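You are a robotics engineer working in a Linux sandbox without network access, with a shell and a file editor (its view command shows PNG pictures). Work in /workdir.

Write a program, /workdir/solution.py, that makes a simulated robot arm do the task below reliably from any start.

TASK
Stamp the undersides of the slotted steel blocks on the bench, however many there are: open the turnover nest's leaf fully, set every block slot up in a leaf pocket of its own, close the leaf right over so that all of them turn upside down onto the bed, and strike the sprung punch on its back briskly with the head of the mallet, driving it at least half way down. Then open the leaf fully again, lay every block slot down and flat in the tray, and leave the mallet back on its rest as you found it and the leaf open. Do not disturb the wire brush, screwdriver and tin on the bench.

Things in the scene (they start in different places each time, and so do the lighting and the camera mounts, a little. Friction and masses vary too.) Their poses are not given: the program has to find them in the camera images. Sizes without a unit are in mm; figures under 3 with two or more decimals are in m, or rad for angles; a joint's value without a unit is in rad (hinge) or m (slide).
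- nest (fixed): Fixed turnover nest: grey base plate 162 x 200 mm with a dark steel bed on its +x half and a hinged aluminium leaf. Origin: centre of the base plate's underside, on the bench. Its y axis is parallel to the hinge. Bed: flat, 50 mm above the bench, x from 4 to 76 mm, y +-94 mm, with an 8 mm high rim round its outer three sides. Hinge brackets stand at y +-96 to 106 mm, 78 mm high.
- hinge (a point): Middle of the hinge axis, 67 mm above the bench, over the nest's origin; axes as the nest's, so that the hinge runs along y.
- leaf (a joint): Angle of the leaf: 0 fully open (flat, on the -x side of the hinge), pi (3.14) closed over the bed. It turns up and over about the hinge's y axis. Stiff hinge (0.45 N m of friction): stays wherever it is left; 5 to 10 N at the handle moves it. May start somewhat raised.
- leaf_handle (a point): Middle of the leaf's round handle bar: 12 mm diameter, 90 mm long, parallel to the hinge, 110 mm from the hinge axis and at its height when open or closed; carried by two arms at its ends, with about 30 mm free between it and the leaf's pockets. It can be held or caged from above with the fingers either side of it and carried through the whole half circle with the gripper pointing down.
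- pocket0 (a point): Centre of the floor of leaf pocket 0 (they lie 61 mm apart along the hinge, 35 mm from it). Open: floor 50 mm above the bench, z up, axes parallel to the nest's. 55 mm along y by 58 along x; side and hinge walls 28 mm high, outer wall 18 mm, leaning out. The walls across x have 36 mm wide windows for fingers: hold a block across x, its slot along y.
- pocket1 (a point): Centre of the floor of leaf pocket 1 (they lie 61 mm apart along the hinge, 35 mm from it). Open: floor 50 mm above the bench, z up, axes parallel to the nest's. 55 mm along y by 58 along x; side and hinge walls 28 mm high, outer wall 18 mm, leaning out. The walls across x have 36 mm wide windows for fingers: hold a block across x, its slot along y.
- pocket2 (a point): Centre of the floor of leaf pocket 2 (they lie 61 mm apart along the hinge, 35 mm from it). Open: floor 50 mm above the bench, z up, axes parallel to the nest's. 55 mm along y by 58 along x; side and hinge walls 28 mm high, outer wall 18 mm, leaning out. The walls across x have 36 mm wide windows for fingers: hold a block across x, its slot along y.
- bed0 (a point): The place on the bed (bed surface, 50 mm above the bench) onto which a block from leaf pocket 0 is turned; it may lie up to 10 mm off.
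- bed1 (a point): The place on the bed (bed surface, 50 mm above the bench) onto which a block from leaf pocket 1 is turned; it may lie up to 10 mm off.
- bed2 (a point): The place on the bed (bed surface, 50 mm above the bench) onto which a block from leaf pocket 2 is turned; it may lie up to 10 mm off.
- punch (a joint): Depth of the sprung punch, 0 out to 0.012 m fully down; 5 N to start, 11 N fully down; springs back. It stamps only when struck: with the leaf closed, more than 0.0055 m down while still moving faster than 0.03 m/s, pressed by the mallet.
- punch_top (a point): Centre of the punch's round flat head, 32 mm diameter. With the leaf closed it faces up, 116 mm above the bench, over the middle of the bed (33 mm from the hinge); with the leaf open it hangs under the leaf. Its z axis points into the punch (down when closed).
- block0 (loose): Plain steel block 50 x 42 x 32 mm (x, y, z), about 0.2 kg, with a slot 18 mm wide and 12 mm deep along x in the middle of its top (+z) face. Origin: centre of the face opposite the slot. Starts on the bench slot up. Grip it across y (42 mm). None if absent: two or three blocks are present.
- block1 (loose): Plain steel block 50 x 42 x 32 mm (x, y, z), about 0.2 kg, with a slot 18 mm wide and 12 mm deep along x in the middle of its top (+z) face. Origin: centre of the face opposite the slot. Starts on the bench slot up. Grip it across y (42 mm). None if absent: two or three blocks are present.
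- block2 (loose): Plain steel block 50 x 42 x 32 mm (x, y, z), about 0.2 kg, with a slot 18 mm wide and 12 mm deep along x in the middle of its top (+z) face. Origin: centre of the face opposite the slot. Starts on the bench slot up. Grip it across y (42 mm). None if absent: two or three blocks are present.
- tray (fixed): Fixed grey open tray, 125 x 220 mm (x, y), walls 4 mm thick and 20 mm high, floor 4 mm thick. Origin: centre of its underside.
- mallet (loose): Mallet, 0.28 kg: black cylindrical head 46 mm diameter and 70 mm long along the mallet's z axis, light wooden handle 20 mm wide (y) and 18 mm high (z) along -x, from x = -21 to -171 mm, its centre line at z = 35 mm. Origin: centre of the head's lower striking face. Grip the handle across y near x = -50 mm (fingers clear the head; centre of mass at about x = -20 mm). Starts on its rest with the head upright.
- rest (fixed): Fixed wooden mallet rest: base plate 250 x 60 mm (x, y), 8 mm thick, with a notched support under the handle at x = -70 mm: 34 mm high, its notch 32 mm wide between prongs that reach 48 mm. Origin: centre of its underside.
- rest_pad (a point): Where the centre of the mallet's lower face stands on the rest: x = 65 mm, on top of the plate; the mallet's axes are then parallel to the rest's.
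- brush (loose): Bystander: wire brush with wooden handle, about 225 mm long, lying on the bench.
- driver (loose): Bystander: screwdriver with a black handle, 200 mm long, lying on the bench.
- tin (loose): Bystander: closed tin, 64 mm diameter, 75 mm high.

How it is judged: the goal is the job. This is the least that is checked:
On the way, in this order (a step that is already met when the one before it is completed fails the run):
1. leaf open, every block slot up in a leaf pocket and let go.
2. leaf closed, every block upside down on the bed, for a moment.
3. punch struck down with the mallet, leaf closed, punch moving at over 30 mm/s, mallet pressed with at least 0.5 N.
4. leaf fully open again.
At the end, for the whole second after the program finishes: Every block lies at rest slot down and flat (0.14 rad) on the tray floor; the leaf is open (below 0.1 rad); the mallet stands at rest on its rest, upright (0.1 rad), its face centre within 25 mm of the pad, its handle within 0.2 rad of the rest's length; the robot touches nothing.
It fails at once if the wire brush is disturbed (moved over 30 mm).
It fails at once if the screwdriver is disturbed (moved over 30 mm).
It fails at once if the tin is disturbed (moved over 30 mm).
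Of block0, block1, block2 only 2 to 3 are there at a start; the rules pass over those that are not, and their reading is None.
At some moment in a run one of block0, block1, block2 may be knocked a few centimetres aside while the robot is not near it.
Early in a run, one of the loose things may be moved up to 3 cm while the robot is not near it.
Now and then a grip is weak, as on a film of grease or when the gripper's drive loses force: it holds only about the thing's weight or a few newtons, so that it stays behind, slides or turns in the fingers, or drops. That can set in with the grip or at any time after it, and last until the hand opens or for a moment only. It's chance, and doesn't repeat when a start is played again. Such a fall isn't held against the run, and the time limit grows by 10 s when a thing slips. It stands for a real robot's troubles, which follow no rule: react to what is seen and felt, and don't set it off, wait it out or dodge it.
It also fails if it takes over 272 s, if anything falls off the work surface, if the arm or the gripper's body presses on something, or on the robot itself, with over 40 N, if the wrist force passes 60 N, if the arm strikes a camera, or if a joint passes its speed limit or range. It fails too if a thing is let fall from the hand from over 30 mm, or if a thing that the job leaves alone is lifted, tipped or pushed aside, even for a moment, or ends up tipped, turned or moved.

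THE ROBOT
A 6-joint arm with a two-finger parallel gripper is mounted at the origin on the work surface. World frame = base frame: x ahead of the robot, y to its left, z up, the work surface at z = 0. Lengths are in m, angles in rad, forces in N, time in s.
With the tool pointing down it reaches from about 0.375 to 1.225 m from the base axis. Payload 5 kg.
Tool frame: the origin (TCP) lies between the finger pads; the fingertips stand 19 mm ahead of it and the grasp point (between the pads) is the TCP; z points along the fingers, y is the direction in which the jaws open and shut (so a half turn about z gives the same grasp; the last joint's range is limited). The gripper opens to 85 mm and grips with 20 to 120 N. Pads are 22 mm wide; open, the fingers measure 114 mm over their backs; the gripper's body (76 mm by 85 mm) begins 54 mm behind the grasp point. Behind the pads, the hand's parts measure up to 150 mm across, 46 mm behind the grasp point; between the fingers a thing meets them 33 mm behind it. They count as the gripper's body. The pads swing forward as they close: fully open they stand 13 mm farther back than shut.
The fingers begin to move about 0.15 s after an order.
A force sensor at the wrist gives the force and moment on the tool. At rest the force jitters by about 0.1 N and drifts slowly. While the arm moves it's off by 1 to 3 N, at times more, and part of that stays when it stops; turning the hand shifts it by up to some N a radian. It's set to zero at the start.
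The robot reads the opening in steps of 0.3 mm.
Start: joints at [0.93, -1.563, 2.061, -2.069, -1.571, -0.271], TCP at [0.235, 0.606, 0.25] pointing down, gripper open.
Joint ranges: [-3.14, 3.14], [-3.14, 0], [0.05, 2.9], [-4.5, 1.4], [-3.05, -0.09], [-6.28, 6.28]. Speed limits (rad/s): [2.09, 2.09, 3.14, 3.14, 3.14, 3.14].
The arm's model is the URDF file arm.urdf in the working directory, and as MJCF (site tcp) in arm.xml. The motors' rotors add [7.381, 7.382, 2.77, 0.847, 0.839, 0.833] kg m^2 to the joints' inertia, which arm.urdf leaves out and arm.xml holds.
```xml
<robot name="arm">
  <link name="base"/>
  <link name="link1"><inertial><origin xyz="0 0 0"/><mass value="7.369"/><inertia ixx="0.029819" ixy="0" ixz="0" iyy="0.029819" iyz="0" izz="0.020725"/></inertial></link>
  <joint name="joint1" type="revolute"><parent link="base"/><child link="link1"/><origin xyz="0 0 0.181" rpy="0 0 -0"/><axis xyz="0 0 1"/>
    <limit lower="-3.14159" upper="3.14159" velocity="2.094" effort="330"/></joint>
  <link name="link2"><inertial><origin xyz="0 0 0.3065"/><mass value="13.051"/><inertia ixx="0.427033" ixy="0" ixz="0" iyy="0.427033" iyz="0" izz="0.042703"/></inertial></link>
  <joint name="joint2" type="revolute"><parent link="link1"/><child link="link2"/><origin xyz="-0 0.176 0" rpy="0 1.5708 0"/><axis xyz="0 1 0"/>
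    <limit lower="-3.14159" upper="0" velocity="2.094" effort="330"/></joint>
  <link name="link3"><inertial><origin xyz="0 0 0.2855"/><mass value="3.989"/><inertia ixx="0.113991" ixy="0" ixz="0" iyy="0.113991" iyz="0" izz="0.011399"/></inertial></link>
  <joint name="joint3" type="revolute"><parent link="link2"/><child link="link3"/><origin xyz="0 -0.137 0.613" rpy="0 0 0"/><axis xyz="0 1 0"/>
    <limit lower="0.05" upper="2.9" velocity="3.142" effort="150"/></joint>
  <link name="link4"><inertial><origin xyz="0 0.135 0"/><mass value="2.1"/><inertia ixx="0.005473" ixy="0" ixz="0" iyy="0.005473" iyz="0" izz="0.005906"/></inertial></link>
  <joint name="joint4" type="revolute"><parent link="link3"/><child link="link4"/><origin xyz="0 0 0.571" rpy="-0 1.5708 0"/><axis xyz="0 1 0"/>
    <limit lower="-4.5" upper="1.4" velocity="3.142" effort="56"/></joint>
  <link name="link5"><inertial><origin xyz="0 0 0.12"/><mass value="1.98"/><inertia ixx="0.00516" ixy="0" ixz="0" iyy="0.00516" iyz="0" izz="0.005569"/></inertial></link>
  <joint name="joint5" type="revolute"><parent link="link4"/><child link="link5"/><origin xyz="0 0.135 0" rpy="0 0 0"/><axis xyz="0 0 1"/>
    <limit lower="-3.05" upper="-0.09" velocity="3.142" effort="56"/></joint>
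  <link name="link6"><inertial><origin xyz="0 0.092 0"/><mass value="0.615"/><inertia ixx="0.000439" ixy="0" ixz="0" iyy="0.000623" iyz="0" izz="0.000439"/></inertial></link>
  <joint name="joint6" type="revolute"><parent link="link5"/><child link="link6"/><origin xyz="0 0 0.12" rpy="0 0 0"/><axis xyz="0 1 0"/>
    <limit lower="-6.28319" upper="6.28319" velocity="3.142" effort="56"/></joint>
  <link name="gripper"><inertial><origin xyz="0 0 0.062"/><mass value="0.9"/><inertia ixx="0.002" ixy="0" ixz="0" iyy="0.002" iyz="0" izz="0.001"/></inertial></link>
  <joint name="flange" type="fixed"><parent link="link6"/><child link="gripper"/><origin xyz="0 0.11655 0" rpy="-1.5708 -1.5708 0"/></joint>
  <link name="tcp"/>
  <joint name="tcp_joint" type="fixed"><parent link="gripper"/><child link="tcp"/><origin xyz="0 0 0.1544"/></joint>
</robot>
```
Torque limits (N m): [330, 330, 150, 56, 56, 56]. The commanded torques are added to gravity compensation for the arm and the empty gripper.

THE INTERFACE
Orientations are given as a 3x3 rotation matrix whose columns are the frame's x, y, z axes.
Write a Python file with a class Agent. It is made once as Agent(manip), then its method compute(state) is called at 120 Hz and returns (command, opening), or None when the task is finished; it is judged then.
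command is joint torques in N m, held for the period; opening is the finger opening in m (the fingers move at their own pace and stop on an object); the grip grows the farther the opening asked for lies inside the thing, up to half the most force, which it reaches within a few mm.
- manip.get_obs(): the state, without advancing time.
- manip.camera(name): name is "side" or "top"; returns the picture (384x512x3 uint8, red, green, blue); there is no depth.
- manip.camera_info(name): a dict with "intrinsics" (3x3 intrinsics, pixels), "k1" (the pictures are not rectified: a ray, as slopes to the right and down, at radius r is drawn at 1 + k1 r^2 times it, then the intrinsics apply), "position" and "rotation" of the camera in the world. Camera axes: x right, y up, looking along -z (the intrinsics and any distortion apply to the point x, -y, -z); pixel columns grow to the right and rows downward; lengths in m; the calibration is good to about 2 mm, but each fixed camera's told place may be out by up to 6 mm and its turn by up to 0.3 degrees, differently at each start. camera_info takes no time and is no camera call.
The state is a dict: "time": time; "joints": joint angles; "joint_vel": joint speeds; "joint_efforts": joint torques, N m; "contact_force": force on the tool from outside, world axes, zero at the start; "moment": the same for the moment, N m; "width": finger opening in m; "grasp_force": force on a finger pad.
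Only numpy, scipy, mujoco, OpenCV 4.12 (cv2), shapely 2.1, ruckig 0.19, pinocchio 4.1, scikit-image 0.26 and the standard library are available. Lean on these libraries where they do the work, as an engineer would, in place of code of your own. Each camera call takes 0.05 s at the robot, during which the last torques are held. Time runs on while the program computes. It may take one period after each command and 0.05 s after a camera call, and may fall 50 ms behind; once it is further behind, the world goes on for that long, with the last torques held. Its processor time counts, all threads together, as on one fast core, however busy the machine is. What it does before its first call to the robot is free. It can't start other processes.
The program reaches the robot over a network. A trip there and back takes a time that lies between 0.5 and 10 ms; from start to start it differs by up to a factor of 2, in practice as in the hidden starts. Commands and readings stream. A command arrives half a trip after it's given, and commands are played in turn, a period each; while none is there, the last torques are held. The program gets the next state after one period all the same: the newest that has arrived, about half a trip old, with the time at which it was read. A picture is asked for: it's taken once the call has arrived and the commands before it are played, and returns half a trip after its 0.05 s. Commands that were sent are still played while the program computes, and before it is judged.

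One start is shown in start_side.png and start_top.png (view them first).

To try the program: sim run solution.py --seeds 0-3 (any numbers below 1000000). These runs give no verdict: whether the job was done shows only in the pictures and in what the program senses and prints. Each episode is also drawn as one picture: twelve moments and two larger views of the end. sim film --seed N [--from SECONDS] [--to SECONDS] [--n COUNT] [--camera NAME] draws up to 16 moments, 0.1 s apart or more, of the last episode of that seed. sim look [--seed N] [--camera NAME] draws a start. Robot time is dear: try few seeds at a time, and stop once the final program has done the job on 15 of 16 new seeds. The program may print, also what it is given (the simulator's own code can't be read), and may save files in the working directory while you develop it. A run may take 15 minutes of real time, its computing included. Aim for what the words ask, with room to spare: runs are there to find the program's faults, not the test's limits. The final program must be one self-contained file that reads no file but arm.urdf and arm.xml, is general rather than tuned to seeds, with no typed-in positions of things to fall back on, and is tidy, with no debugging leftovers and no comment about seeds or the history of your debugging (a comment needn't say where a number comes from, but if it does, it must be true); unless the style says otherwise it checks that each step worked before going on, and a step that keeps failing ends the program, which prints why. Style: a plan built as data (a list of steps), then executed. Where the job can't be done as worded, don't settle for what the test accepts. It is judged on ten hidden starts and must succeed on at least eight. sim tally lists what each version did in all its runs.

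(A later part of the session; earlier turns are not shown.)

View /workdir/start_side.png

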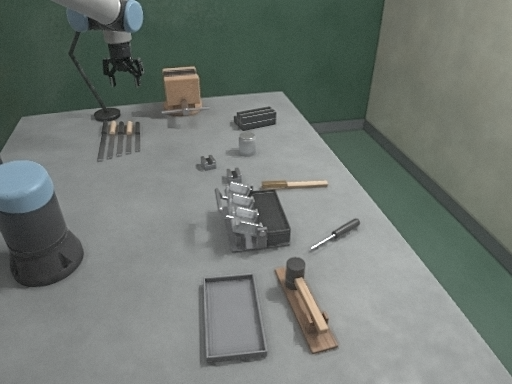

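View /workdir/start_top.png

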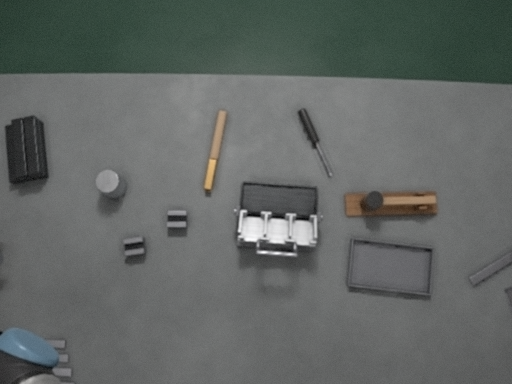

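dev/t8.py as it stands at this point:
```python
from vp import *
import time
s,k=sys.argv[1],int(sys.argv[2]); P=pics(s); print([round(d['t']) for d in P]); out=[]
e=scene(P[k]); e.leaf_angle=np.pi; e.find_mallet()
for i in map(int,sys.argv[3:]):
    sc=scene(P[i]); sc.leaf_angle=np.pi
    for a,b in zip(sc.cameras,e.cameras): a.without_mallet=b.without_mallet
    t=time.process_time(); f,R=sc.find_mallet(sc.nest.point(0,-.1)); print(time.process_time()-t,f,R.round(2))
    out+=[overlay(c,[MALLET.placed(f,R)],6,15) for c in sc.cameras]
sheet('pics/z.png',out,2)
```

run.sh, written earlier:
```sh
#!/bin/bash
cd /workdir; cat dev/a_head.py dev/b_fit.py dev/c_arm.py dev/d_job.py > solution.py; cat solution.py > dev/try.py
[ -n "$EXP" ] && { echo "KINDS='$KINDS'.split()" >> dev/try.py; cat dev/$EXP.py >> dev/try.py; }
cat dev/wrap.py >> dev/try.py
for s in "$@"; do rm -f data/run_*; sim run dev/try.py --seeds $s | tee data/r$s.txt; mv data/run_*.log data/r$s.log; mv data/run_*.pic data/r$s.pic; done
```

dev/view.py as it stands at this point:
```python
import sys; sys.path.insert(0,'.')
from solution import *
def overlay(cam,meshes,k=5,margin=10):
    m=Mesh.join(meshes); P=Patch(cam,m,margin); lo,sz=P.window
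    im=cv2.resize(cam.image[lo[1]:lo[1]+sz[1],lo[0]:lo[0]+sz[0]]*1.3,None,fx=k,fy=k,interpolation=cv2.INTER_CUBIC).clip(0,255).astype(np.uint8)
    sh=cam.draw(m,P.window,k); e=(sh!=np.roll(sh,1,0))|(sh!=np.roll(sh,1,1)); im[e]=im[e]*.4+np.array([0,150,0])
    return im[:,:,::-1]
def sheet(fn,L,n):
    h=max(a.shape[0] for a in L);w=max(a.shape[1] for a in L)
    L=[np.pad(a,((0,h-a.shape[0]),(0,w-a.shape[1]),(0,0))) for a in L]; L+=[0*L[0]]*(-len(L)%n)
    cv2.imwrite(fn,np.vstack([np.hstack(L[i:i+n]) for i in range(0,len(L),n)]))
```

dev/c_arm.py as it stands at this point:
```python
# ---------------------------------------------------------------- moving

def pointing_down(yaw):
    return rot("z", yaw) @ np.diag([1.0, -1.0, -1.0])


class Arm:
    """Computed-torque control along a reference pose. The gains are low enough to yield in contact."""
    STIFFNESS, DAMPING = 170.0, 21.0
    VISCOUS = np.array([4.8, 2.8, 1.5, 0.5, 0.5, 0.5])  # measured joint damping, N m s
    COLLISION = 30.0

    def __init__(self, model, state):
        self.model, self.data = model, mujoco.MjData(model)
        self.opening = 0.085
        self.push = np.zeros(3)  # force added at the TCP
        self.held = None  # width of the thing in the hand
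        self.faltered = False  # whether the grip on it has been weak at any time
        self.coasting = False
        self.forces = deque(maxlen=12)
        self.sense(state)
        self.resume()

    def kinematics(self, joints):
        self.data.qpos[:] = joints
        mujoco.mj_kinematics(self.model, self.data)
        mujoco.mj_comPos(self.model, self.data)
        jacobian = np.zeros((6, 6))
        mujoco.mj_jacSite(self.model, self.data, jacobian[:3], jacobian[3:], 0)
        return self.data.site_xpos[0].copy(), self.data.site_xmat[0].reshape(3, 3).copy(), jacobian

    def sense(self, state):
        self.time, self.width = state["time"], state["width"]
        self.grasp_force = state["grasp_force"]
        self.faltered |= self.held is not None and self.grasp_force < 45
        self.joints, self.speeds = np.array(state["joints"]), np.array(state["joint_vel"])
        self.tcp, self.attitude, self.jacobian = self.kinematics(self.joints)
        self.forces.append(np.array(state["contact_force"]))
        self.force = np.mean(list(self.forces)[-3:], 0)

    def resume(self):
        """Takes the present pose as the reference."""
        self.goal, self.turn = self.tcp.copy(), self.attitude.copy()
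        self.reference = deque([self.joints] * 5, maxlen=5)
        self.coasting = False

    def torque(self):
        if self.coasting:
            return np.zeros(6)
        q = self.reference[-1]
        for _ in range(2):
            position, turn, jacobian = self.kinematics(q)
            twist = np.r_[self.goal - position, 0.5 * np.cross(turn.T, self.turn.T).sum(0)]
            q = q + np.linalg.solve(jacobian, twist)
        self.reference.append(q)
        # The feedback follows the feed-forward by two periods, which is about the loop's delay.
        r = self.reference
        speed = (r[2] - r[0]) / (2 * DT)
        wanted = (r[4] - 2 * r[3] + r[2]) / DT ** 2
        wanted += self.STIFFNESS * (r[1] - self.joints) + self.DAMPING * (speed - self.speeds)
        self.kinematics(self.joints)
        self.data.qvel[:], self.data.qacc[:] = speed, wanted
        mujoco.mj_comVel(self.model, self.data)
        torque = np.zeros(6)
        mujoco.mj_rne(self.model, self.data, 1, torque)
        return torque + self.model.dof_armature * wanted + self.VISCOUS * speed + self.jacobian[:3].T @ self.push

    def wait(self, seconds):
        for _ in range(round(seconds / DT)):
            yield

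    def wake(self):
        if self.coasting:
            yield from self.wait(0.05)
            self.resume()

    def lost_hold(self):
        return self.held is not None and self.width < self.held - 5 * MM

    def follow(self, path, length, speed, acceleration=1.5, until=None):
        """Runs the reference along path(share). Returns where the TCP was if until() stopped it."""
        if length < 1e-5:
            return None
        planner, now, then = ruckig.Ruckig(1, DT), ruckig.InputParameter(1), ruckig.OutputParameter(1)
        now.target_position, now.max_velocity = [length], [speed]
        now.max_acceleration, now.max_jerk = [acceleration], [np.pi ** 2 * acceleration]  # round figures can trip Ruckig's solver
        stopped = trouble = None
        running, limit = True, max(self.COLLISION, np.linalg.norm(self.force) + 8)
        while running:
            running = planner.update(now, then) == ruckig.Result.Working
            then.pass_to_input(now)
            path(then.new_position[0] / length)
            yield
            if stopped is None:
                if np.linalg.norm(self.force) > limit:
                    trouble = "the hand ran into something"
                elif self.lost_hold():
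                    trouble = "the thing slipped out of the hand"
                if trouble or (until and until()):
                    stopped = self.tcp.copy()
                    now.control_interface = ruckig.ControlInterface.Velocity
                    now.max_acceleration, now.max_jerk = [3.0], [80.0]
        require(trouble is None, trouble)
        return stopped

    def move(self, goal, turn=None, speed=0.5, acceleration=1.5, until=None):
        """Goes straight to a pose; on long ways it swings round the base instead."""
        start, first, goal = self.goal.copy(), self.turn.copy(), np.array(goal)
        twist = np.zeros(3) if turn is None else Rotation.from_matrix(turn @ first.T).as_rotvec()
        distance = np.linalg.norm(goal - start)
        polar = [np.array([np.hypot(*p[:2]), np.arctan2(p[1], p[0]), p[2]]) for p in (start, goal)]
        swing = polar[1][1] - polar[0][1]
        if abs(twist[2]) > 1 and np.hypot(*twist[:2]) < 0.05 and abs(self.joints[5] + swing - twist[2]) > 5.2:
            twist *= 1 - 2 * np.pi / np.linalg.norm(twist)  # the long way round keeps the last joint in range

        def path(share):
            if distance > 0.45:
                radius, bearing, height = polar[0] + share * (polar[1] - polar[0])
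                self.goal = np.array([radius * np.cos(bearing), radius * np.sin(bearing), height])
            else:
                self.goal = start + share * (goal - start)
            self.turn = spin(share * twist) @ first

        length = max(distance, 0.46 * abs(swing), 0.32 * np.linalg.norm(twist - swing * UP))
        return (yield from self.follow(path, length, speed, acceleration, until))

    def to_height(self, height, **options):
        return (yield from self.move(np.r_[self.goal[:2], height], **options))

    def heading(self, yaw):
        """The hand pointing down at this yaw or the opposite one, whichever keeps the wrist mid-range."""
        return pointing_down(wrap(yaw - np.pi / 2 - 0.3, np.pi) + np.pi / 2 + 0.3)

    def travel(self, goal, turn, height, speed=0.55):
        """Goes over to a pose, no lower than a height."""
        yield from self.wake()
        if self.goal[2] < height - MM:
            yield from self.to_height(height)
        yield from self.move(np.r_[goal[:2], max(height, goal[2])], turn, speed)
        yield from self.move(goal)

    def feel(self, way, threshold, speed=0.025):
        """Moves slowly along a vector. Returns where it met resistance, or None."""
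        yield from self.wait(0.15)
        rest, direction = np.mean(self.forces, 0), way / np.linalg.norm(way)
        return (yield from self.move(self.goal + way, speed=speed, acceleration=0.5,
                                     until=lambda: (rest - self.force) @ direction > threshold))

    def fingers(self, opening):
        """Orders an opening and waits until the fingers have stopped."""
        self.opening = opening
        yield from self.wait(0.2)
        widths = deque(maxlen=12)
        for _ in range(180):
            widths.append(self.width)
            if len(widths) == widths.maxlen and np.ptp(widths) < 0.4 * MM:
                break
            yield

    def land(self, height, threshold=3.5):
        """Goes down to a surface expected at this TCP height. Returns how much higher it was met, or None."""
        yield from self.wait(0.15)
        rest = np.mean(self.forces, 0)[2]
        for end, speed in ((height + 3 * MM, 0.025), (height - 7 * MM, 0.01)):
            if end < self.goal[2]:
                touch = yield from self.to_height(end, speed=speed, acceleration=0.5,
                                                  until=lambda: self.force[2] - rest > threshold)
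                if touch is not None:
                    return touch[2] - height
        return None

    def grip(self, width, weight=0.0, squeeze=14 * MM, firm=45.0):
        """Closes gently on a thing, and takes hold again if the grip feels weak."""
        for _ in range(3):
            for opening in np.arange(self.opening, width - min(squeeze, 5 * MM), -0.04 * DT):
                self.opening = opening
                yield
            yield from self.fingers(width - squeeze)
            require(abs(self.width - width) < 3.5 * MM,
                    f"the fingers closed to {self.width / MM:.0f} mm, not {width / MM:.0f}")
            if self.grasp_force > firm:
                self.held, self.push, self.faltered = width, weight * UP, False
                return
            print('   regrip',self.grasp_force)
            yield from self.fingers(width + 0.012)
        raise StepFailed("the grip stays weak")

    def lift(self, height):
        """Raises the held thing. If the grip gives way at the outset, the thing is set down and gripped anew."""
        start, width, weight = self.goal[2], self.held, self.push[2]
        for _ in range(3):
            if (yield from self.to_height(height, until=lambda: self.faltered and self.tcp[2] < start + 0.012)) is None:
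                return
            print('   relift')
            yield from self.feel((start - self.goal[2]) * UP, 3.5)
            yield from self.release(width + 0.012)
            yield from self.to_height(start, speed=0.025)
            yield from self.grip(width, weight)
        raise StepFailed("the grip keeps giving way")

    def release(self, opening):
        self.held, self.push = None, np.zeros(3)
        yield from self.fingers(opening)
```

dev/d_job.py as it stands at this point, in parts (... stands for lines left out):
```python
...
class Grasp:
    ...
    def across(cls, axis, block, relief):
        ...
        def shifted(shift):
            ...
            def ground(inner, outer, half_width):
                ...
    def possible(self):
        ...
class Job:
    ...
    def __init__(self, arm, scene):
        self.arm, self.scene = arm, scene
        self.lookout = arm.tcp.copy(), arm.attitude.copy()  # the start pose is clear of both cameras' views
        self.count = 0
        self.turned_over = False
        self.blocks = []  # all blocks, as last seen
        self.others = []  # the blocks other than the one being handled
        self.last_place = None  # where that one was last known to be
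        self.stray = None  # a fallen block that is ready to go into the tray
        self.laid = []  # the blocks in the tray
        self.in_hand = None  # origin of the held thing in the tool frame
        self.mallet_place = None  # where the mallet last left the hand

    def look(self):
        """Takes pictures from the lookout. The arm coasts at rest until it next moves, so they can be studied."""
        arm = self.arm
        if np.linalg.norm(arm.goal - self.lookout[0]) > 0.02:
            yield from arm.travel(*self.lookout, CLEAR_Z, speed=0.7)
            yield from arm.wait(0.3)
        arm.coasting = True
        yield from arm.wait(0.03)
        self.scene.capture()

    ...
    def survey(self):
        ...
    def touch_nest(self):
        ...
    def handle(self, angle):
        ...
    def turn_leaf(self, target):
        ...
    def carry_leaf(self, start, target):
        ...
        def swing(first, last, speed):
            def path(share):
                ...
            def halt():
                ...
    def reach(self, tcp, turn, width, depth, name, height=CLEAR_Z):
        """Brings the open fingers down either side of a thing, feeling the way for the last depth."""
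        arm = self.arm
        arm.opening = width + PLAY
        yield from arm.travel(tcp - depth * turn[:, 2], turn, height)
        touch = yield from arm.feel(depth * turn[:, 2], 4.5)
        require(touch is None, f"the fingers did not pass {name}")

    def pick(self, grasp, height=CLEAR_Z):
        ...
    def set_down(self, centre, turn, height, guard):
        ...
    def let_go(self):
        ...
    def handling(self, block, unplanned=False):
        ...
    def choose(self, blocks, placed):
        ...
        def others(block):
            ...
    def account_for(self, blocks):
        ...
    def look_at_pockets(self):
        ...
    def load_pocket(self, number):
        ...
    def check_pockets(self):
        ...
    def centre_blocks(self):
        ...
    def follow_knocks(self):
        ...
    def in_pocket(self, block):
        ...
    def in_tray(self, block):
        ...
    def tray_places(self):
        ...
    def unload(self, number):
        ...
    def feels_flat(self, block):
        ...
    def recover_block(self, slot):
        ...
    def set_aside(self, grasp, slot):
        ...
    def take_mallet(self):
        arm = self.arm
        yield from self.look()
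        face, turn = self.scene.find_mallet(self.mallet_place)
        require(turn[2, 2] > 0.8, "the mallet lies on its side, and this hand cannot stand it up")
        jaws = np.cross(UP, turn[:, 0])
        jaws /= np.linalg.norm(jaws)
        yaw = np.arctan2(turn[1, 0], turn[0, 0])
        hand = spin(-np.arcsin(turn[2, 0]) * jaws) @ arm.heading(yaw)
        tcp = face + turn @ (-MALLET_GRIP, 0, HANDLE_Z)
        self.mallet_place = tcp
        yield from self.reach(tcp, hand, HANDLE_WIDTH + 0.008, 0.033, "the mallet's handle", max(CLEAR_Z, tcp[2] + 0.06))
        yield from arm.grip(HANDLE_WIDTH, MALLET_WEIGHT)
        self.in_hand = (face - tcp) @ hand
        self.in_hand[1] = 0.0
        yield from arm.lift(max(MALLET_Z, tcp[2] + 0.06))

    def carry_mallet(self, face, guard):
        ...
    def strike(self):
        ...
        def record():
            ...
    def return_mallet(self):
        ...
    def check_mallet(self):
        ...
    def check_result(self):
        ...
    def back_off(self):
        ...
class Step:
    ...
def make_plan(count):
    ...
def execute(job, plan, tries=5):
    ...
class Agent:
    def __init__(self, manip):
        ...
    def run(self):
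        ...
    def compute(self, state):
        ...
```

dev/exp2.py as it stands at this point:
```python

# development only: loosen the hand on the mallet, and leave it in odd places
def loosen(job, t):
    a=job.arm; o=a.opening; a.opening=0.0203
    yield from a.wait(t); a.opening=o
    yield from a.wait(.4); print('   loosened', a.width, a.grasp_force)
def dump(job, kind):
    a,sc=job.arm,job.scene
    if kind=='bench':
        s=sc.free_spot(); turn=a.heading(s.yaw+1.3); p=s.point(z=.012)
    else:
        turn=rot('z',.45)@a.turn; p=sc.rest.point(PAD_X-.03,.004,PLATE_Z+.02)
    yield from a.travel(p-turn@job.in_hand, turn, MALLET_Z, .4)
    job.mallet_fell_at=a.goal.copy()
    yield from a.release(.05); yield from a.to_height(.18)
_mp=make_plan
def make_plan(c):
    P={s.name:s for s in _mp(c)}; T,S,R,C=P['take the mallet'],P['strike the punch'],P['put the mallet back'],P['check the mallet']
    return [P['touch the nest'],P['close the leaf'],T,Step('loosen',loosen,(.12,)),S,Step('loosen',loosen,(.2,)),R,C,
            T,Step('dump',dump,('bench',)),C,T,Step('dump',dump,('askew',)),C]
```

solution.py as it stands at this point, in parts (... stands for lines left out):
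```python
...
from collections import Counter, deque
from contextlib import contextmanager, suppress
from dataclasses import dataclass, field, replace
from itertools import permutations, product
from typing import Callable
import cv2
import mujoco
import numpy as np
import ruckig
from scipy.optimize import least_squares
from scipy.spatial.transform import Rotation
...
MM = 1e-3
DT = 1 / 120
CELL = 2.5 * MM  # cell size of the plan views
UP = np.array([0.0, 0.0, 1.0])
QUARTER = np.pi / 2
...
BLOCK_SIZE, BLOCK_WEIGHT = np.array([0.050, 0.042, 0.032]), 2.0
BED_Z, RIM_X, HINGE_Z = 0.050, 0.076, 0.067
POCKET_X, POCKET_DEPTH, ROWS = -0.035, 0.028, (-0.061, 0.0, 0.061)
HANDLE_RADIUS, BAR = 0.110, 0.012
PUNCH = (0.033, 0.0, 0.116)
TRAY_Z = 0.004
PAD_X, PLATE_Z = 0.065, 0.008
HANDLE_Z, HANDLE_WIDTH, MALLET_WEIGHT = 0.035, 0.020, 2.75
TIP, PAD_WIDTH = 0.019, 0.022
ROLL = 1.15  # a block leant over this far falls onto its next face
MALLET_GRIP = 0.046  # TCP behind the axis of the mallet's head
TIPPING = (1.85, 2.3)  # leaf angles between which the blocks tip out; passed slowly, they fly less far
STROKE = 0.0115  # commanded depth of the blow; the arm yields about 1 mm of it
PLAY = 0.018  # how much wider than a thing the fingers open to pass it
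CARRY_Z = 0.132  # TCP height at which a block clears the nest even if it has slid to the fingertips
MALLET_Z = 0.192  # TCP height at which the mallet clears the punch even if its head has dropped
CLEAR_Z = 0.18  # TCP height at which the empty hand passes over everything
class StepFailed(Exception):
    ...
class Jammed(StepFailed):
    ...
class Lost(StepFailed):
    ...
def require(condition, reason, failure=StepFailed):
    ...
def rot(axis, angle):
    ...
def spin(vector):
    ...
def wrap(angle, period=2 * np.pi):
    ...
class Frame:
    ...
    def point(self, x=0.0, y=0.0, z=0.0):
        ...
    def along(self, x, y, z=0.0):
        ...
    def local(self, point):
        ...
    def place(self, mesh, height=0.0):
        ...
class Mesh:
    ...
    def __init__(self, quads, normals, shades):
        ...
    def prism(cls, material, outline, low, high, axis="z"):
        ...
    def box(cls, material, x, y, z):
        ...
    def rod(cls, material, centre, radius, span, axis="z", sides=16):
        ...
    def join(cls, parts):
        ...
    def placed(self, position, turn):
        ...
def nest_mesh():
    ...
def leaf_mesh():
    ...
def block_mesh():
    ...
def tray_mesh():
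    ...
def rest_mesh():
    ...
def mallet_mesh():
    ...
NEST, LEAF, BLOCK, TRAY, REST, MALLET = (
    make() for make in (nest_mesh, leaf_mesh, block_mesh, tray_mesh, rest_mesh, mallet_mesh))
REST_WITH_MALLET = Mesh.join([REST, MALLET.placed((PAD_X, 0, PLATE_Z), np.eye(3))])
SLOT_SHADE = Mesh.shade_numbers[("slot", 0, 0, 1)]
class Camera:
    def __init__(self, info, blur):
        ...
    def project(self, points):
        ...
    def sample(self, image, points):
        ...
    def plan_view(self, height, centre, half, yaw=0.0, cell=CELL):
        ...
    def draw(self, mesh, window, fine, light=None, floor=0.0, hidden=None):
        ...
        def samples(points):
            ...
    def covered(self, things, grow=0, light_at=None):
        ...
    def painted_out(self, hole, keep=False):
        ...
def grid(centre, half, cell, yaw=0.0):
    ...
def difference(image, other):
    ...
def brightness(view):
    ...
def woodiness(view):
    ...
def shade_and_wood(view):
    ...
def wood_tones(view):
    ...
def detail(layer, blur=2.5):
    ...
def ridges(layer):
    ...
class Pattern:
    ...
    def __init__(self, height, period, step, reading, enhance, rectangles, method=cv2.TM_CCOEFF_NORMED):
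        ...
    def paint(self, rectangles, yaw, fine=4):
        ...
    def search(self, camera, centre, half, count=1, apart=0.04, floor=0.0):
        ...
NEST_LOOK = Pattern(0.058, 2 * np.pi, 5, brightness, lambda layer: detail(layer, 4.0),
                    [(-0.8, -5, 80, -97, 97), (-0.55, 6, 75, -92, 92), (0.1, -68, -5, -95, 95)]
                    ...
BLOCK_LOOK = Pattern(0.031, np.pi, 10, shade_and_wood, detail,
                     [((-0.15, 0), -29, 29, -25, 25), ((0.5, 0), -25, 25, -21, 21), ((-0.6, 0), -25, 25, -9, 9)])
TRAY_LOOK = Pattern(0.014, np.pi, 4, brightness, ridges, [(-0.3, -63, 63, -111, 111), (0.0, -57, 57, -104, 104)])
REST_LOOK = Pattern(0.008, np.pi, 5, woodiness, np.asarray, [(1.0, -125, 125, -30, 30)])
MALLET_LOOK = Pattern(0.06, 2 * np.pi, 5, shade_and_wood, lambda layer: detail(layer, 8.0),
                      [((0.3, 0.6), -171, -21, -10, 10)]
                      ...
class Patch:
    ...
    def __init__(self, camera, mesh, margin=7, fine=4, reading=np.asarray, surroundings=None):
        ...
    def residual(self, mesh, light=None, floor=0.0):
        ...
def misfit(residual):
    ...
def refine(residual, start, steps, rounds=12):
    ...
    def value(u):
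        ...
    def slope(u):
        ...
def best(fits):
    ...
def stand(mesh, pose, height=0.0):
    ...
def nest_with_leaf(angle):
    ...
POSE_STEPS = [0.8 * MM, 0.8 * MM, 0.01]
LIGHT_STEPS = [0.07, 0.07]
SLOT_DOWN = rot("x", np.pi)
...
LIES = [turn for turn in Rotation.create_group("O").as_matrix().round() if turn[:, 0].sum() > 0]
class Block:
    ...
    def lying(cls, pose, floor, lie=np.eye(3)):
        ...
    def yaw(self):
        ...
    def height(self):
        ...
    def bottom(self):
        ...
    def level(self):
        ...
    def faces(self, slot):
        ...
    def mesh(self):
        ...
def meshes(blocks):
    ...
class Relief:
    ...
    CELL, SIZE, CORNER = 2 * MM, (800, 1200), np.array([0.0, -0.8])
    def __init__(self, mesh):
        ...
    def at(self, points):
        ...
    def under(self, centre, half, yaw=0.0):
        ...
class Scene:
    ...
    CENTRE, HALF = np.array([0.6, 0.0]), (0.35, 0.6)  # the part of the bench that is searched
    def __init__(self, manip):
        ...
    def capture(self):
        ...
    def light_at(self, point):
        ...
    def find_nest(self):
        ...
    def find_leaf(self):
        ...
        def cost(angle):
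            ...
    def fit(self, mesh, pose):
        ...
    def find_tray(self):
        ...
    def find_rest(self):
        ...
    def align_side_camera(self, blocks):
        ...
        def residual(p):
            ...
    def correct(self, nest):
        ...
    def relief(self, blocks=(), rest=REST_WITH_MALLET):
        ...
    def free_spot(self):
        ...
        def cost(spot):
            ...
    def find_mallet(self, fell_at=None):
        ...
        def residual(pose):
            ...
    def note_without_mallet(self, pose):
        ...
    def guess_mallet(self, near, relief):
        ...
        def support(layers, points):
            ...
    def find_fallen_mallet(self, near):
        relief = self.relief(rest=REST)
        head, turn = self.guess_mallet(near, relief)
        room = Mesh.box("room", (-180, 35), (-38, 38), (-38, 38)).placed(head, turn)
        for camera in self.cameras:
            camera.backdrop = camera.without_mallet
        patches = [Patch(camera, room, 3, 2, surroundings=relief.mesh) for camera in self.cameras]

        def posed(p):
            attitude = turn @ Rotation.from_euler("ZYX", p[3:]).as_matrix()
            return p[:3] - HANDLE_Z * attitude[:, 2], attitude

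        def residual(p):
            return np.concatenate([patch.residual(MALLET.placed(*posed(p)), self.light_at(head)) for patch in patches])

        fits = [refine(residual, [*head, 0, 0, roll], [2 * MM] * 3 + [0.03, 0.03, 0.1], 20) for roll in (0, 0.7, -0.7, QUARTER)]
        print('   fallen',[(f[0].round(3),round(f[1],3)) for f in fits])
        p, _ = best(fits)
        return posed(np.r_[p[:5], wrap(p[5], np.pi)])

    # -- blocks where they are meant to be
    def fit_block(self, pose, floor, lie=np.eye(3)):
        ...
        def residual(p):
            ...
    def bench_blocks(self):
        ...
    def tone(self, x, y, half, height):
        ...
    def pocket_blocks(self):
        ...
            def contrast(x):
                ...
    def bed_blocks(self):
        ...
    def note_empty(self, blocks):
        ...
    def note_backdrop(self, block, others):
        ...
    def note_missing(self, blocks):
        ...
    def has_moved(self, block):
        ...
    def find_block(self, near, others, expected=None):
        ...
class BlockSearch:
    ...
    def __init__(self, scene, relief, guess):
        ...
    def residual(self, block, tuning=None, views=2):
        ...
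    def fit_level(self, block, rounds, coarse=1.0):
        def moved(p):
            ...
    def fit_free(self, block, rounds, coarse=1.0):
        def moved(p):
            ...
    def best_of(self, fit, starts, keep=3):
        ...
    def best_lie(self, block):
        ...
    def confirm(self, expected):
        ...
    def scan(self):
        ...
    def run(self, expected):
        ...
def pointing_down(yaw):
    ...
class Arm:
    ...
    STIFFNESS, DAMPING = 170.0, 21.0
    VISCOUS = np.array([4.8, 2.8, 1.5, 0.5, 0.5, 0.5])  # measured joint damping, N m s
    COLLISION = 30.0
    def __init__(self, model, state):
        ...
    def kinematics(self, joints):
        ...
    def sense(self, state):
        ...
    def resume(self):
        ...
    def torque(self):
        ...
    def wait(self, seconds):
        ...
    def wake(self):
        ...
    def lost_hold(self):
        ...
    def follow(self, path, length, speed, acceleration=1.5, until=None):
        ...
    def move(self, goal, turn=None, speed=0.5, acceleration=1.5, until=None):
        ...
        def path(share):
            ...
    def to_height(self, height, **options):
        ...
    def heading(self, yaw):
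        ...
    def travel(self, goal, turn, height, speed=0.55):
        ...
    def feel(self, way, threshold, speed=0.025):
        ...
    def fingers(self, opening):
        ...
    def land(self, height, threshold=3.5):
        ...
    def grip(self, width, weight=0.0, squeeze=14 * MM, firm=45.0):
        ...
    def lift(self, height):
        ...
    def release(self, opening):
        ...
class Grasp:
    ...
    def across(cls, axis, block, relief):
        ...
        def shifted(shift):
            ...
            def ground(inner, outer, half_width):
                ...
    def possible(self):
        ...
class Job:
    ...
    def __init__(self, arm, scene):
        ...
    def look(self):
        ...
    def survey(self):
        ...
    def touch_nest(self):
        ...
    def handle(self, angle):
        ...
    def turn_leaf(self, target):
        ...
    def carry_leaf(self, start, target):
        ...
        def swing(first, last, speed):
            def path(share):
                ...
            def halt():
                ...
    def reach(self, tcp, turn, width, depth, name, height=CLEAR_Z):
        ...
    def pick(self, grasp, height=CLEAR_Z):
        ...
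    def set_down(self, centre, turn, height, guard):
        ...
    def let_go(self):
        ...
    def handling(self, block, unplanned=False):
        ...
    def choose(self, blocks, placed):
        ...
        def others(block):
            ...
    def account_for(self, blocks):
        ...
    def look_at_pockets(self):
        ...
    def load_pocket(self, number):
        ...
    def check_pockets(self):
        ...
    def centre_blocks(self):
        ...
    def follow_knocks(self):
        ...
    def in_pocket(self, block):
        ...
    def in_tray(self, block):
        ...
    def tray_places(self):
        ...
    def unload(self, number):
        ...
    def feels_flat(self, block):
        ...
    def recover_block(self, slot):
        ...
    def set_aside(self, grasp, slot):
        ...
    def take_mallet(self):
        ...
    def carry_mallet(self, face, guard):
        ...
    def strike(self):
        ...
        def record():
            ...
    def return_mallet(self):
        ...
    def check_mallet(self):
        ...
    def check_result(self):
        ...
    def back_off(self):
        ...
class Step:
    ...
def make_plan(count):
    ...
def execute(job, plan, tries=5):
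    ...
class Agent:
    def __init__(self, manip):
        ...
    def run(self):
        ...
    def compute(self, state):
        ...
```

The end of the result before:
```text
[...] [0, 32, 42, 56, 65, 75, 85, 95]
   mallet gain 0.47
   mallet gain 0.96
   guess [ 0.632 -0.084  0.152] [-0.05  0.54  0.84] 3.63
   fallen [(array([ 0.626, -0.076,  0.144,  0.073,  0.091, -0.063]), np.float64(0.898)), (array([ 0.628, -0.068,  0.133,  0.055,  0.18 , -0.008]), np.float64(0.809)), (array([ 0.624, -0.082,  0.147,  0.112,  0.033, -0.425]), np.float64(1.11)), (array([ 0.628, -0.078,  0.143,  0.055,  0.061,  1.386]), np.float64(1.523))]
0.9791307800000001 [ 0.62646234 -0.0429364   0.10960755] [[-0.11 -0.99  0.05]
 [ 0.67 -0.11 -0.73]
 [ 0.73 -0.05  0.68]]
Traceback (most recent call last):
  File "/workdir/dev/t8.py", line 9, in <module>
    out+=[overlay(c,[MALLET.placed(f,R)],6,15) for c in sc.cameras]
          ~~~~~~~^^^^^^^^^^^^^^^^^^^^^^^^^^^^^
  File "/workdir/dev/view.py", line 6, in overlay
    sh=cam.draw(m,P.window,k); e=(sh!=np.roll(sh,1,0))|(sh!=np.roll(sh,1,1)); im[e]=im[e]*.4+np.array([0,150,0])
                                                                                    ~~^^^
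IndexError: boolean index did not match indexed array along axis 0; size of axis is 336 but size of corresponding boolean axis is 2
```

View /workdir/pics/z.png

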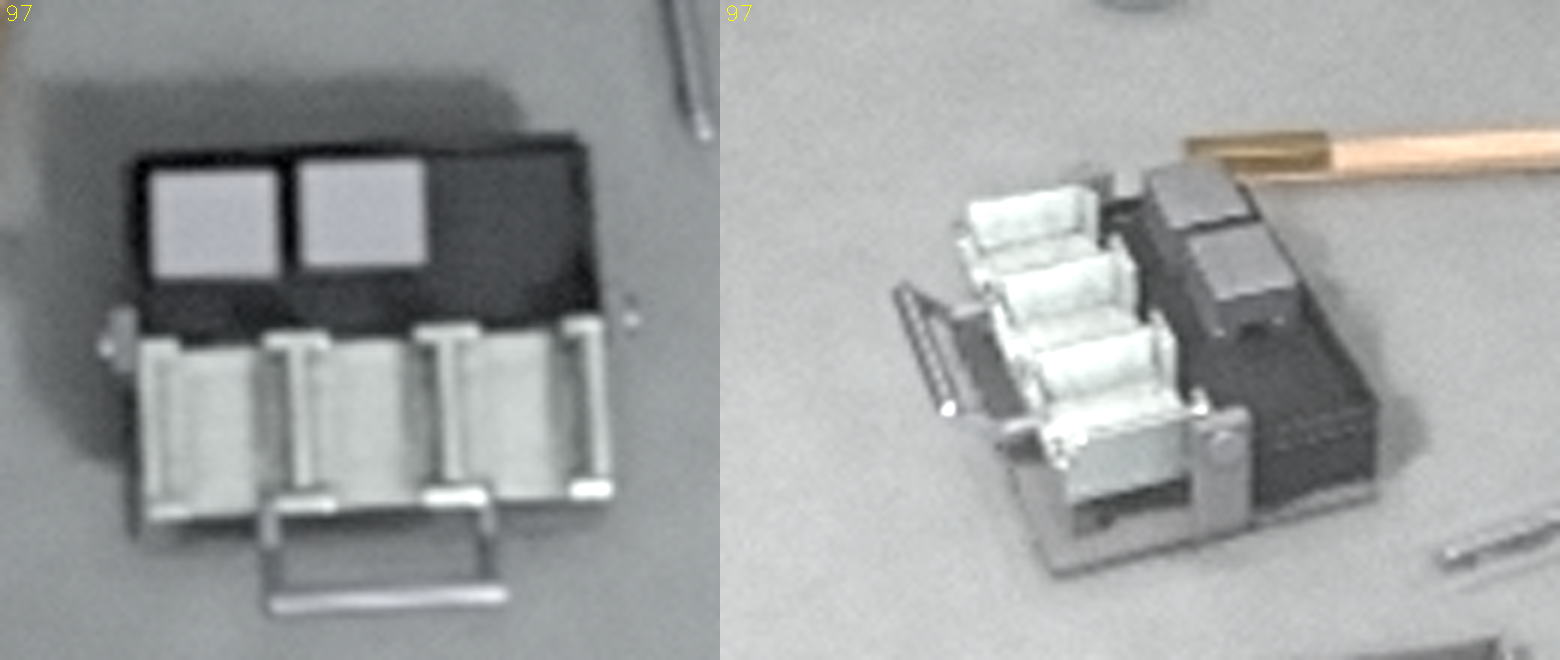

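```bash
cd /workdir && sed -i 's/sh=cam.draw(m,P.window,k);/sh=cam.draw(m,P.window,k)[0];/' dev/view.py && python - <<'E'
p='dev/b_fit.py'; s=open(p).read()
a=s.index('        fits = [refine(residual, [*head'); b=s.index("        return posed(np.r_[p[:5]")
s=s[:a]+'''        steps = np.array([2 * MM] * 3 + [0.03, 0.03, 0.1])
        p, _ = refine(residual, [*head, 0, 0, 0], 2 * steps, 20)
        p, _ = best(refine(residual, [*p[:5], roll], 1.5 * steps, 20) for roll in (0, 0.7, -0.7, QUARTER))
        p, _ = refine(residual, p, steps, 20)
        print('   fallen',p.round(3),_)
'''+s[b:]
open(p,'w').write(s)
E
cat dev/a_head.py dev/b_fit.py dev/c_arm.py dev/d_job.py > solution.py; OMP_NUM_THREADS=1 python dev/t8.py 9 1 3 7
```

View /workdir/pics/z.png

```text
[0, 32, 42, 56, 65, 75, 85, 95]
   mallet gain 0.47
   mallet gain 0.96
   guess [ 0.632 -0.084  0.152] [-0.05  0.54  0.84] 3.63
   fallen [ 0.628 -0.067  0.132  0.055  0.201  0.01 ] 0.7887911673131339
1.05515189 [ 0.62608025 -0.04166381  0.10742785] [[-0.11 -0.99  0.06]
 [ 0.69 -0.12 -0.71]
 [ 0.72 -0.04  0.7 ]]
   mallet gain 0.96
   guess [ 0.632 -0.084  0.152] [-0.05  0.54  0.84] 3.64
   fallen [ 0.628 -0.066  0.131  0.06   0.199  0.006] 0.7848914774284561
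1.1209203199999997 [ 0.62647397 -0.04141756  0.1066585 ] [[-0.12 -0.99  0.06]
 [ 0.69 -0.12 -0.72]
 [ 0.72 -0.05  0.7 ]]
```

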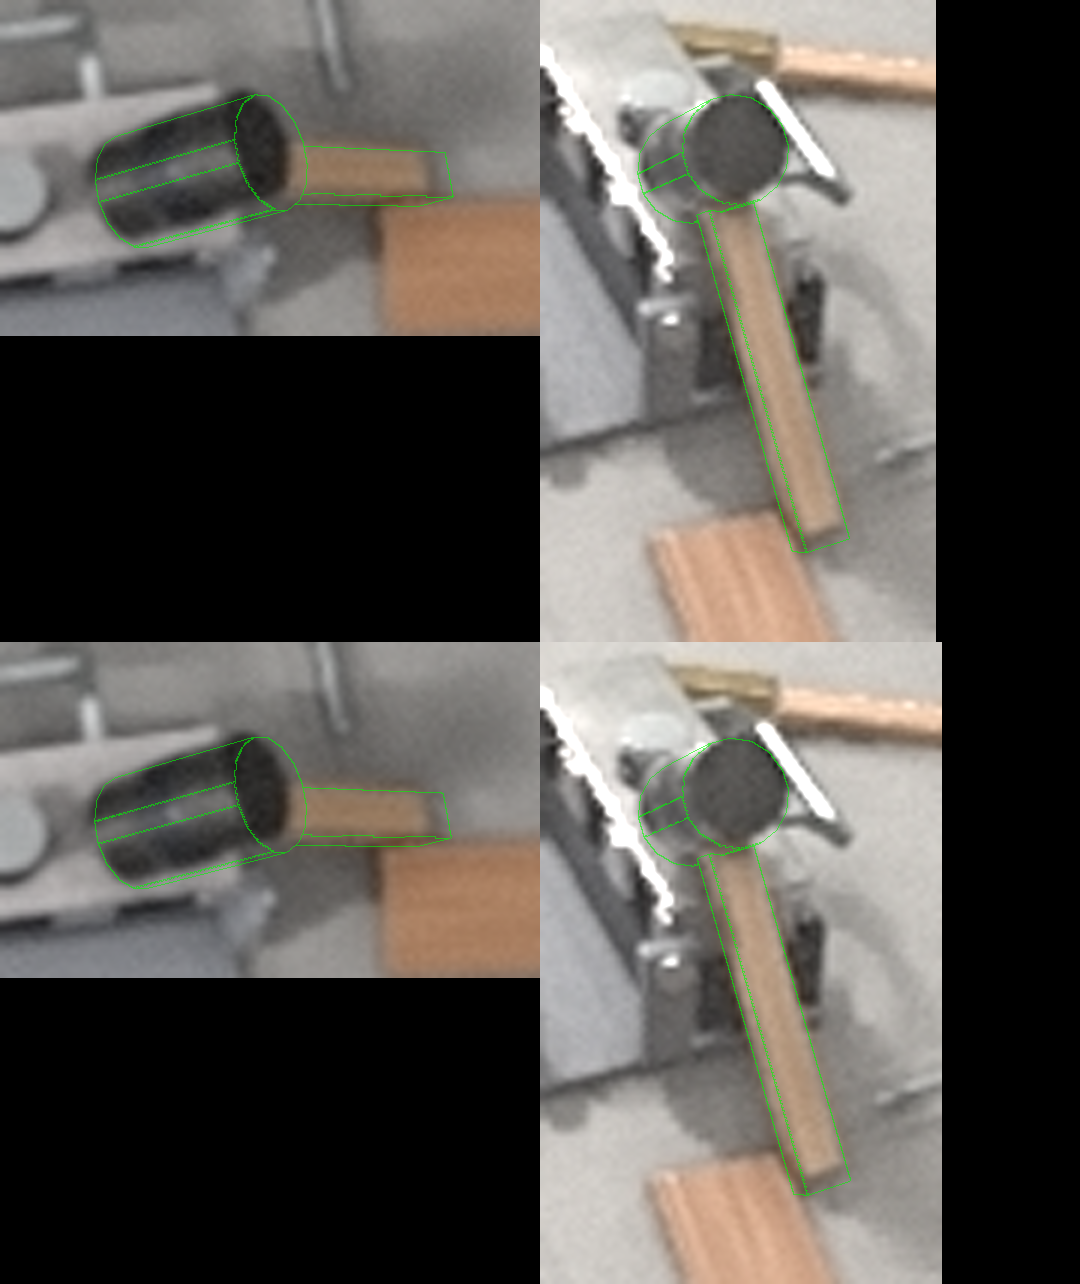

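```bash
cd /workdir && python - <<'E'
p='dev/c_arm.py'; s=open(p).read()
s=s.replace("self.width < self.held - 5 * MM","self.width < min(self.held - 5 * MM, self.opening + 2 * MM)")
open(p,'w').write(s)
p='dev/d_job.py'; s=open(p).read()
s=s.replace('''        arm = self.arm
        yield from self.look()
        face, turn = self.scene.find_mallet(self.mallet_place)
        require(turn[2, 2] > 0.8,''','''        arm = self.arm
        if arm.held is not None:
            return
        yield from self.look()
        face, turn = self.scene.find_mallet(self.mallet_place)
        require(abs(turn[2, 1]) < 0.6,''')
s=s.replace('''        yield from self.reach(tcp, hand, HANDLE_WIDTH + 0.008, 0.033, "the mallet's handle", max(CLEAR_Z, tcp[2] + 0.06))
''','''        arm.opening = HANDLE_WIDTH + 0.008 + PLAY
        yield from arm.travel(tcp - 0.07 * hand[:, 2], hand, max(CLEAR_Z, tcp[2] + 0.07))
        yield from self.reach(tcp, hand, HANDLE_WIDTH + 0.008, 0.033, "the mallet's handle", 0.0)
''')
open(p,'w').write(s)
p='dev/exp2.py'; s=open(p).read()
s=s.replace("T,Step('loosen',loosen,(.12,)),S,Step('loosen',loosen,(.2,)),R,C,","T,S,Step('loosen',loosen,(.25,)),S,R,C,").replace("mallet_fell_at","mallet_place")
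open(p,'w').write(s)
E
EXP=exp2 dev/run.sh 10
```

```text
seed 10: ran (61.43 s, 7.92 s of it while the program computed)
  peaks (forces smoothed over 0.04 s; joint_speed as a share of its limit): {'wrist_N': 21.34, 'joint_speed': 0.57}
  printed:
      0.0 s  survey the bench: done
       [computed 3.2 s]
    corr [0.003  0.0007 0.0052]
     15.2 s  touch the nest: done
     30.0 s  close the leaf: done
       mallet gain 0.49
     39.8 s  take the mallet: done
    punch 0.00012686264330302732
             struck 10.1 mm deep, 0.12 m/s at half way, 9.3 N
     43.3 s  strike the punch: done
       [grip weak t=43.48 g=27.9 w=0.0197 z=0.171]
       [grip ok/over t=43.76 g=38.1 w=0.0174 z=0.173]
       loosened 0.014249999999999999 58.36651393678039
     44.0 s  loosen: done
       [grip weak t=44.03 g=34.7 w=0.0151 z=0.174]
     44.2 s  strike the punch: the thing slipped out of the hand
       [grip ok/over t=44.20 g=0.3 w=0.0060 z=0.184]
     45.0 s  put the mallet back: done
       mallet gain 0.93
       guess [ 0.489 -0.165  0.04 ] [-0.96  0.26  0.1 ] 3.41
       fallen [ 0.491 -0.159  0.035 -0.09   0.024 -1.165] 0.717240518333032
     47.0 s  take the mallet: the mallet lies on its side, and this hand cannot stand it up
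       mallet gain 0.93
       guess [ 0.489 -0.165  0.04 ] [-0.96  0.26  0.1 ] 3.42
       fallen [ 0.49  -0.158  0.036 -0.088  0.014 -1.173] 0.7132383422086065
     49.7 s  take the mallet: the mallet lies on its side, and this hand cannot stand it up
       mallet gain 0.93
       guess [ 0.489 -0.155  0.025] [-0.94  0.34 -0.05] 3.42
       fallen [ 0.491 -0.158  0.036 -0.004 -0.143 -1.182] 0.7367819581780004
     52.5 s  take the mallet: the mallet lies on its side, and this hand cannot stand it up
       mallet gain 0.93
       guess [ 0.489 -0.165  0.04 ] [-0.96  0.26  0.1 ] 3.42
       fallen [ 0.491 -0.158  0.036 -0.091  0.015 -1.205] 0.7149375679085521
     55.4 s  take the mallet: the mallet lies on its side, and this hand cannot stand it up
       mallet gain 0.93
       guess [ 0.489 -0.155  0.025] [-0.94  0.34 -0.05] 3.4
       fallen [ 0.491 -0.158  0.035 -0.004 -0.136 -1.173] 0.7316239590487298
     58.1 s  take the mallet: the mallet lies on its side, and this hand cannot stand it up
    Giving up: 'take the mallet' failed 5 times, last because the mallet lies on its side, and this hand cannot stand it up.
seed 10 drawn, picture: /workdir/pics/film_43_10.png
1 run
```

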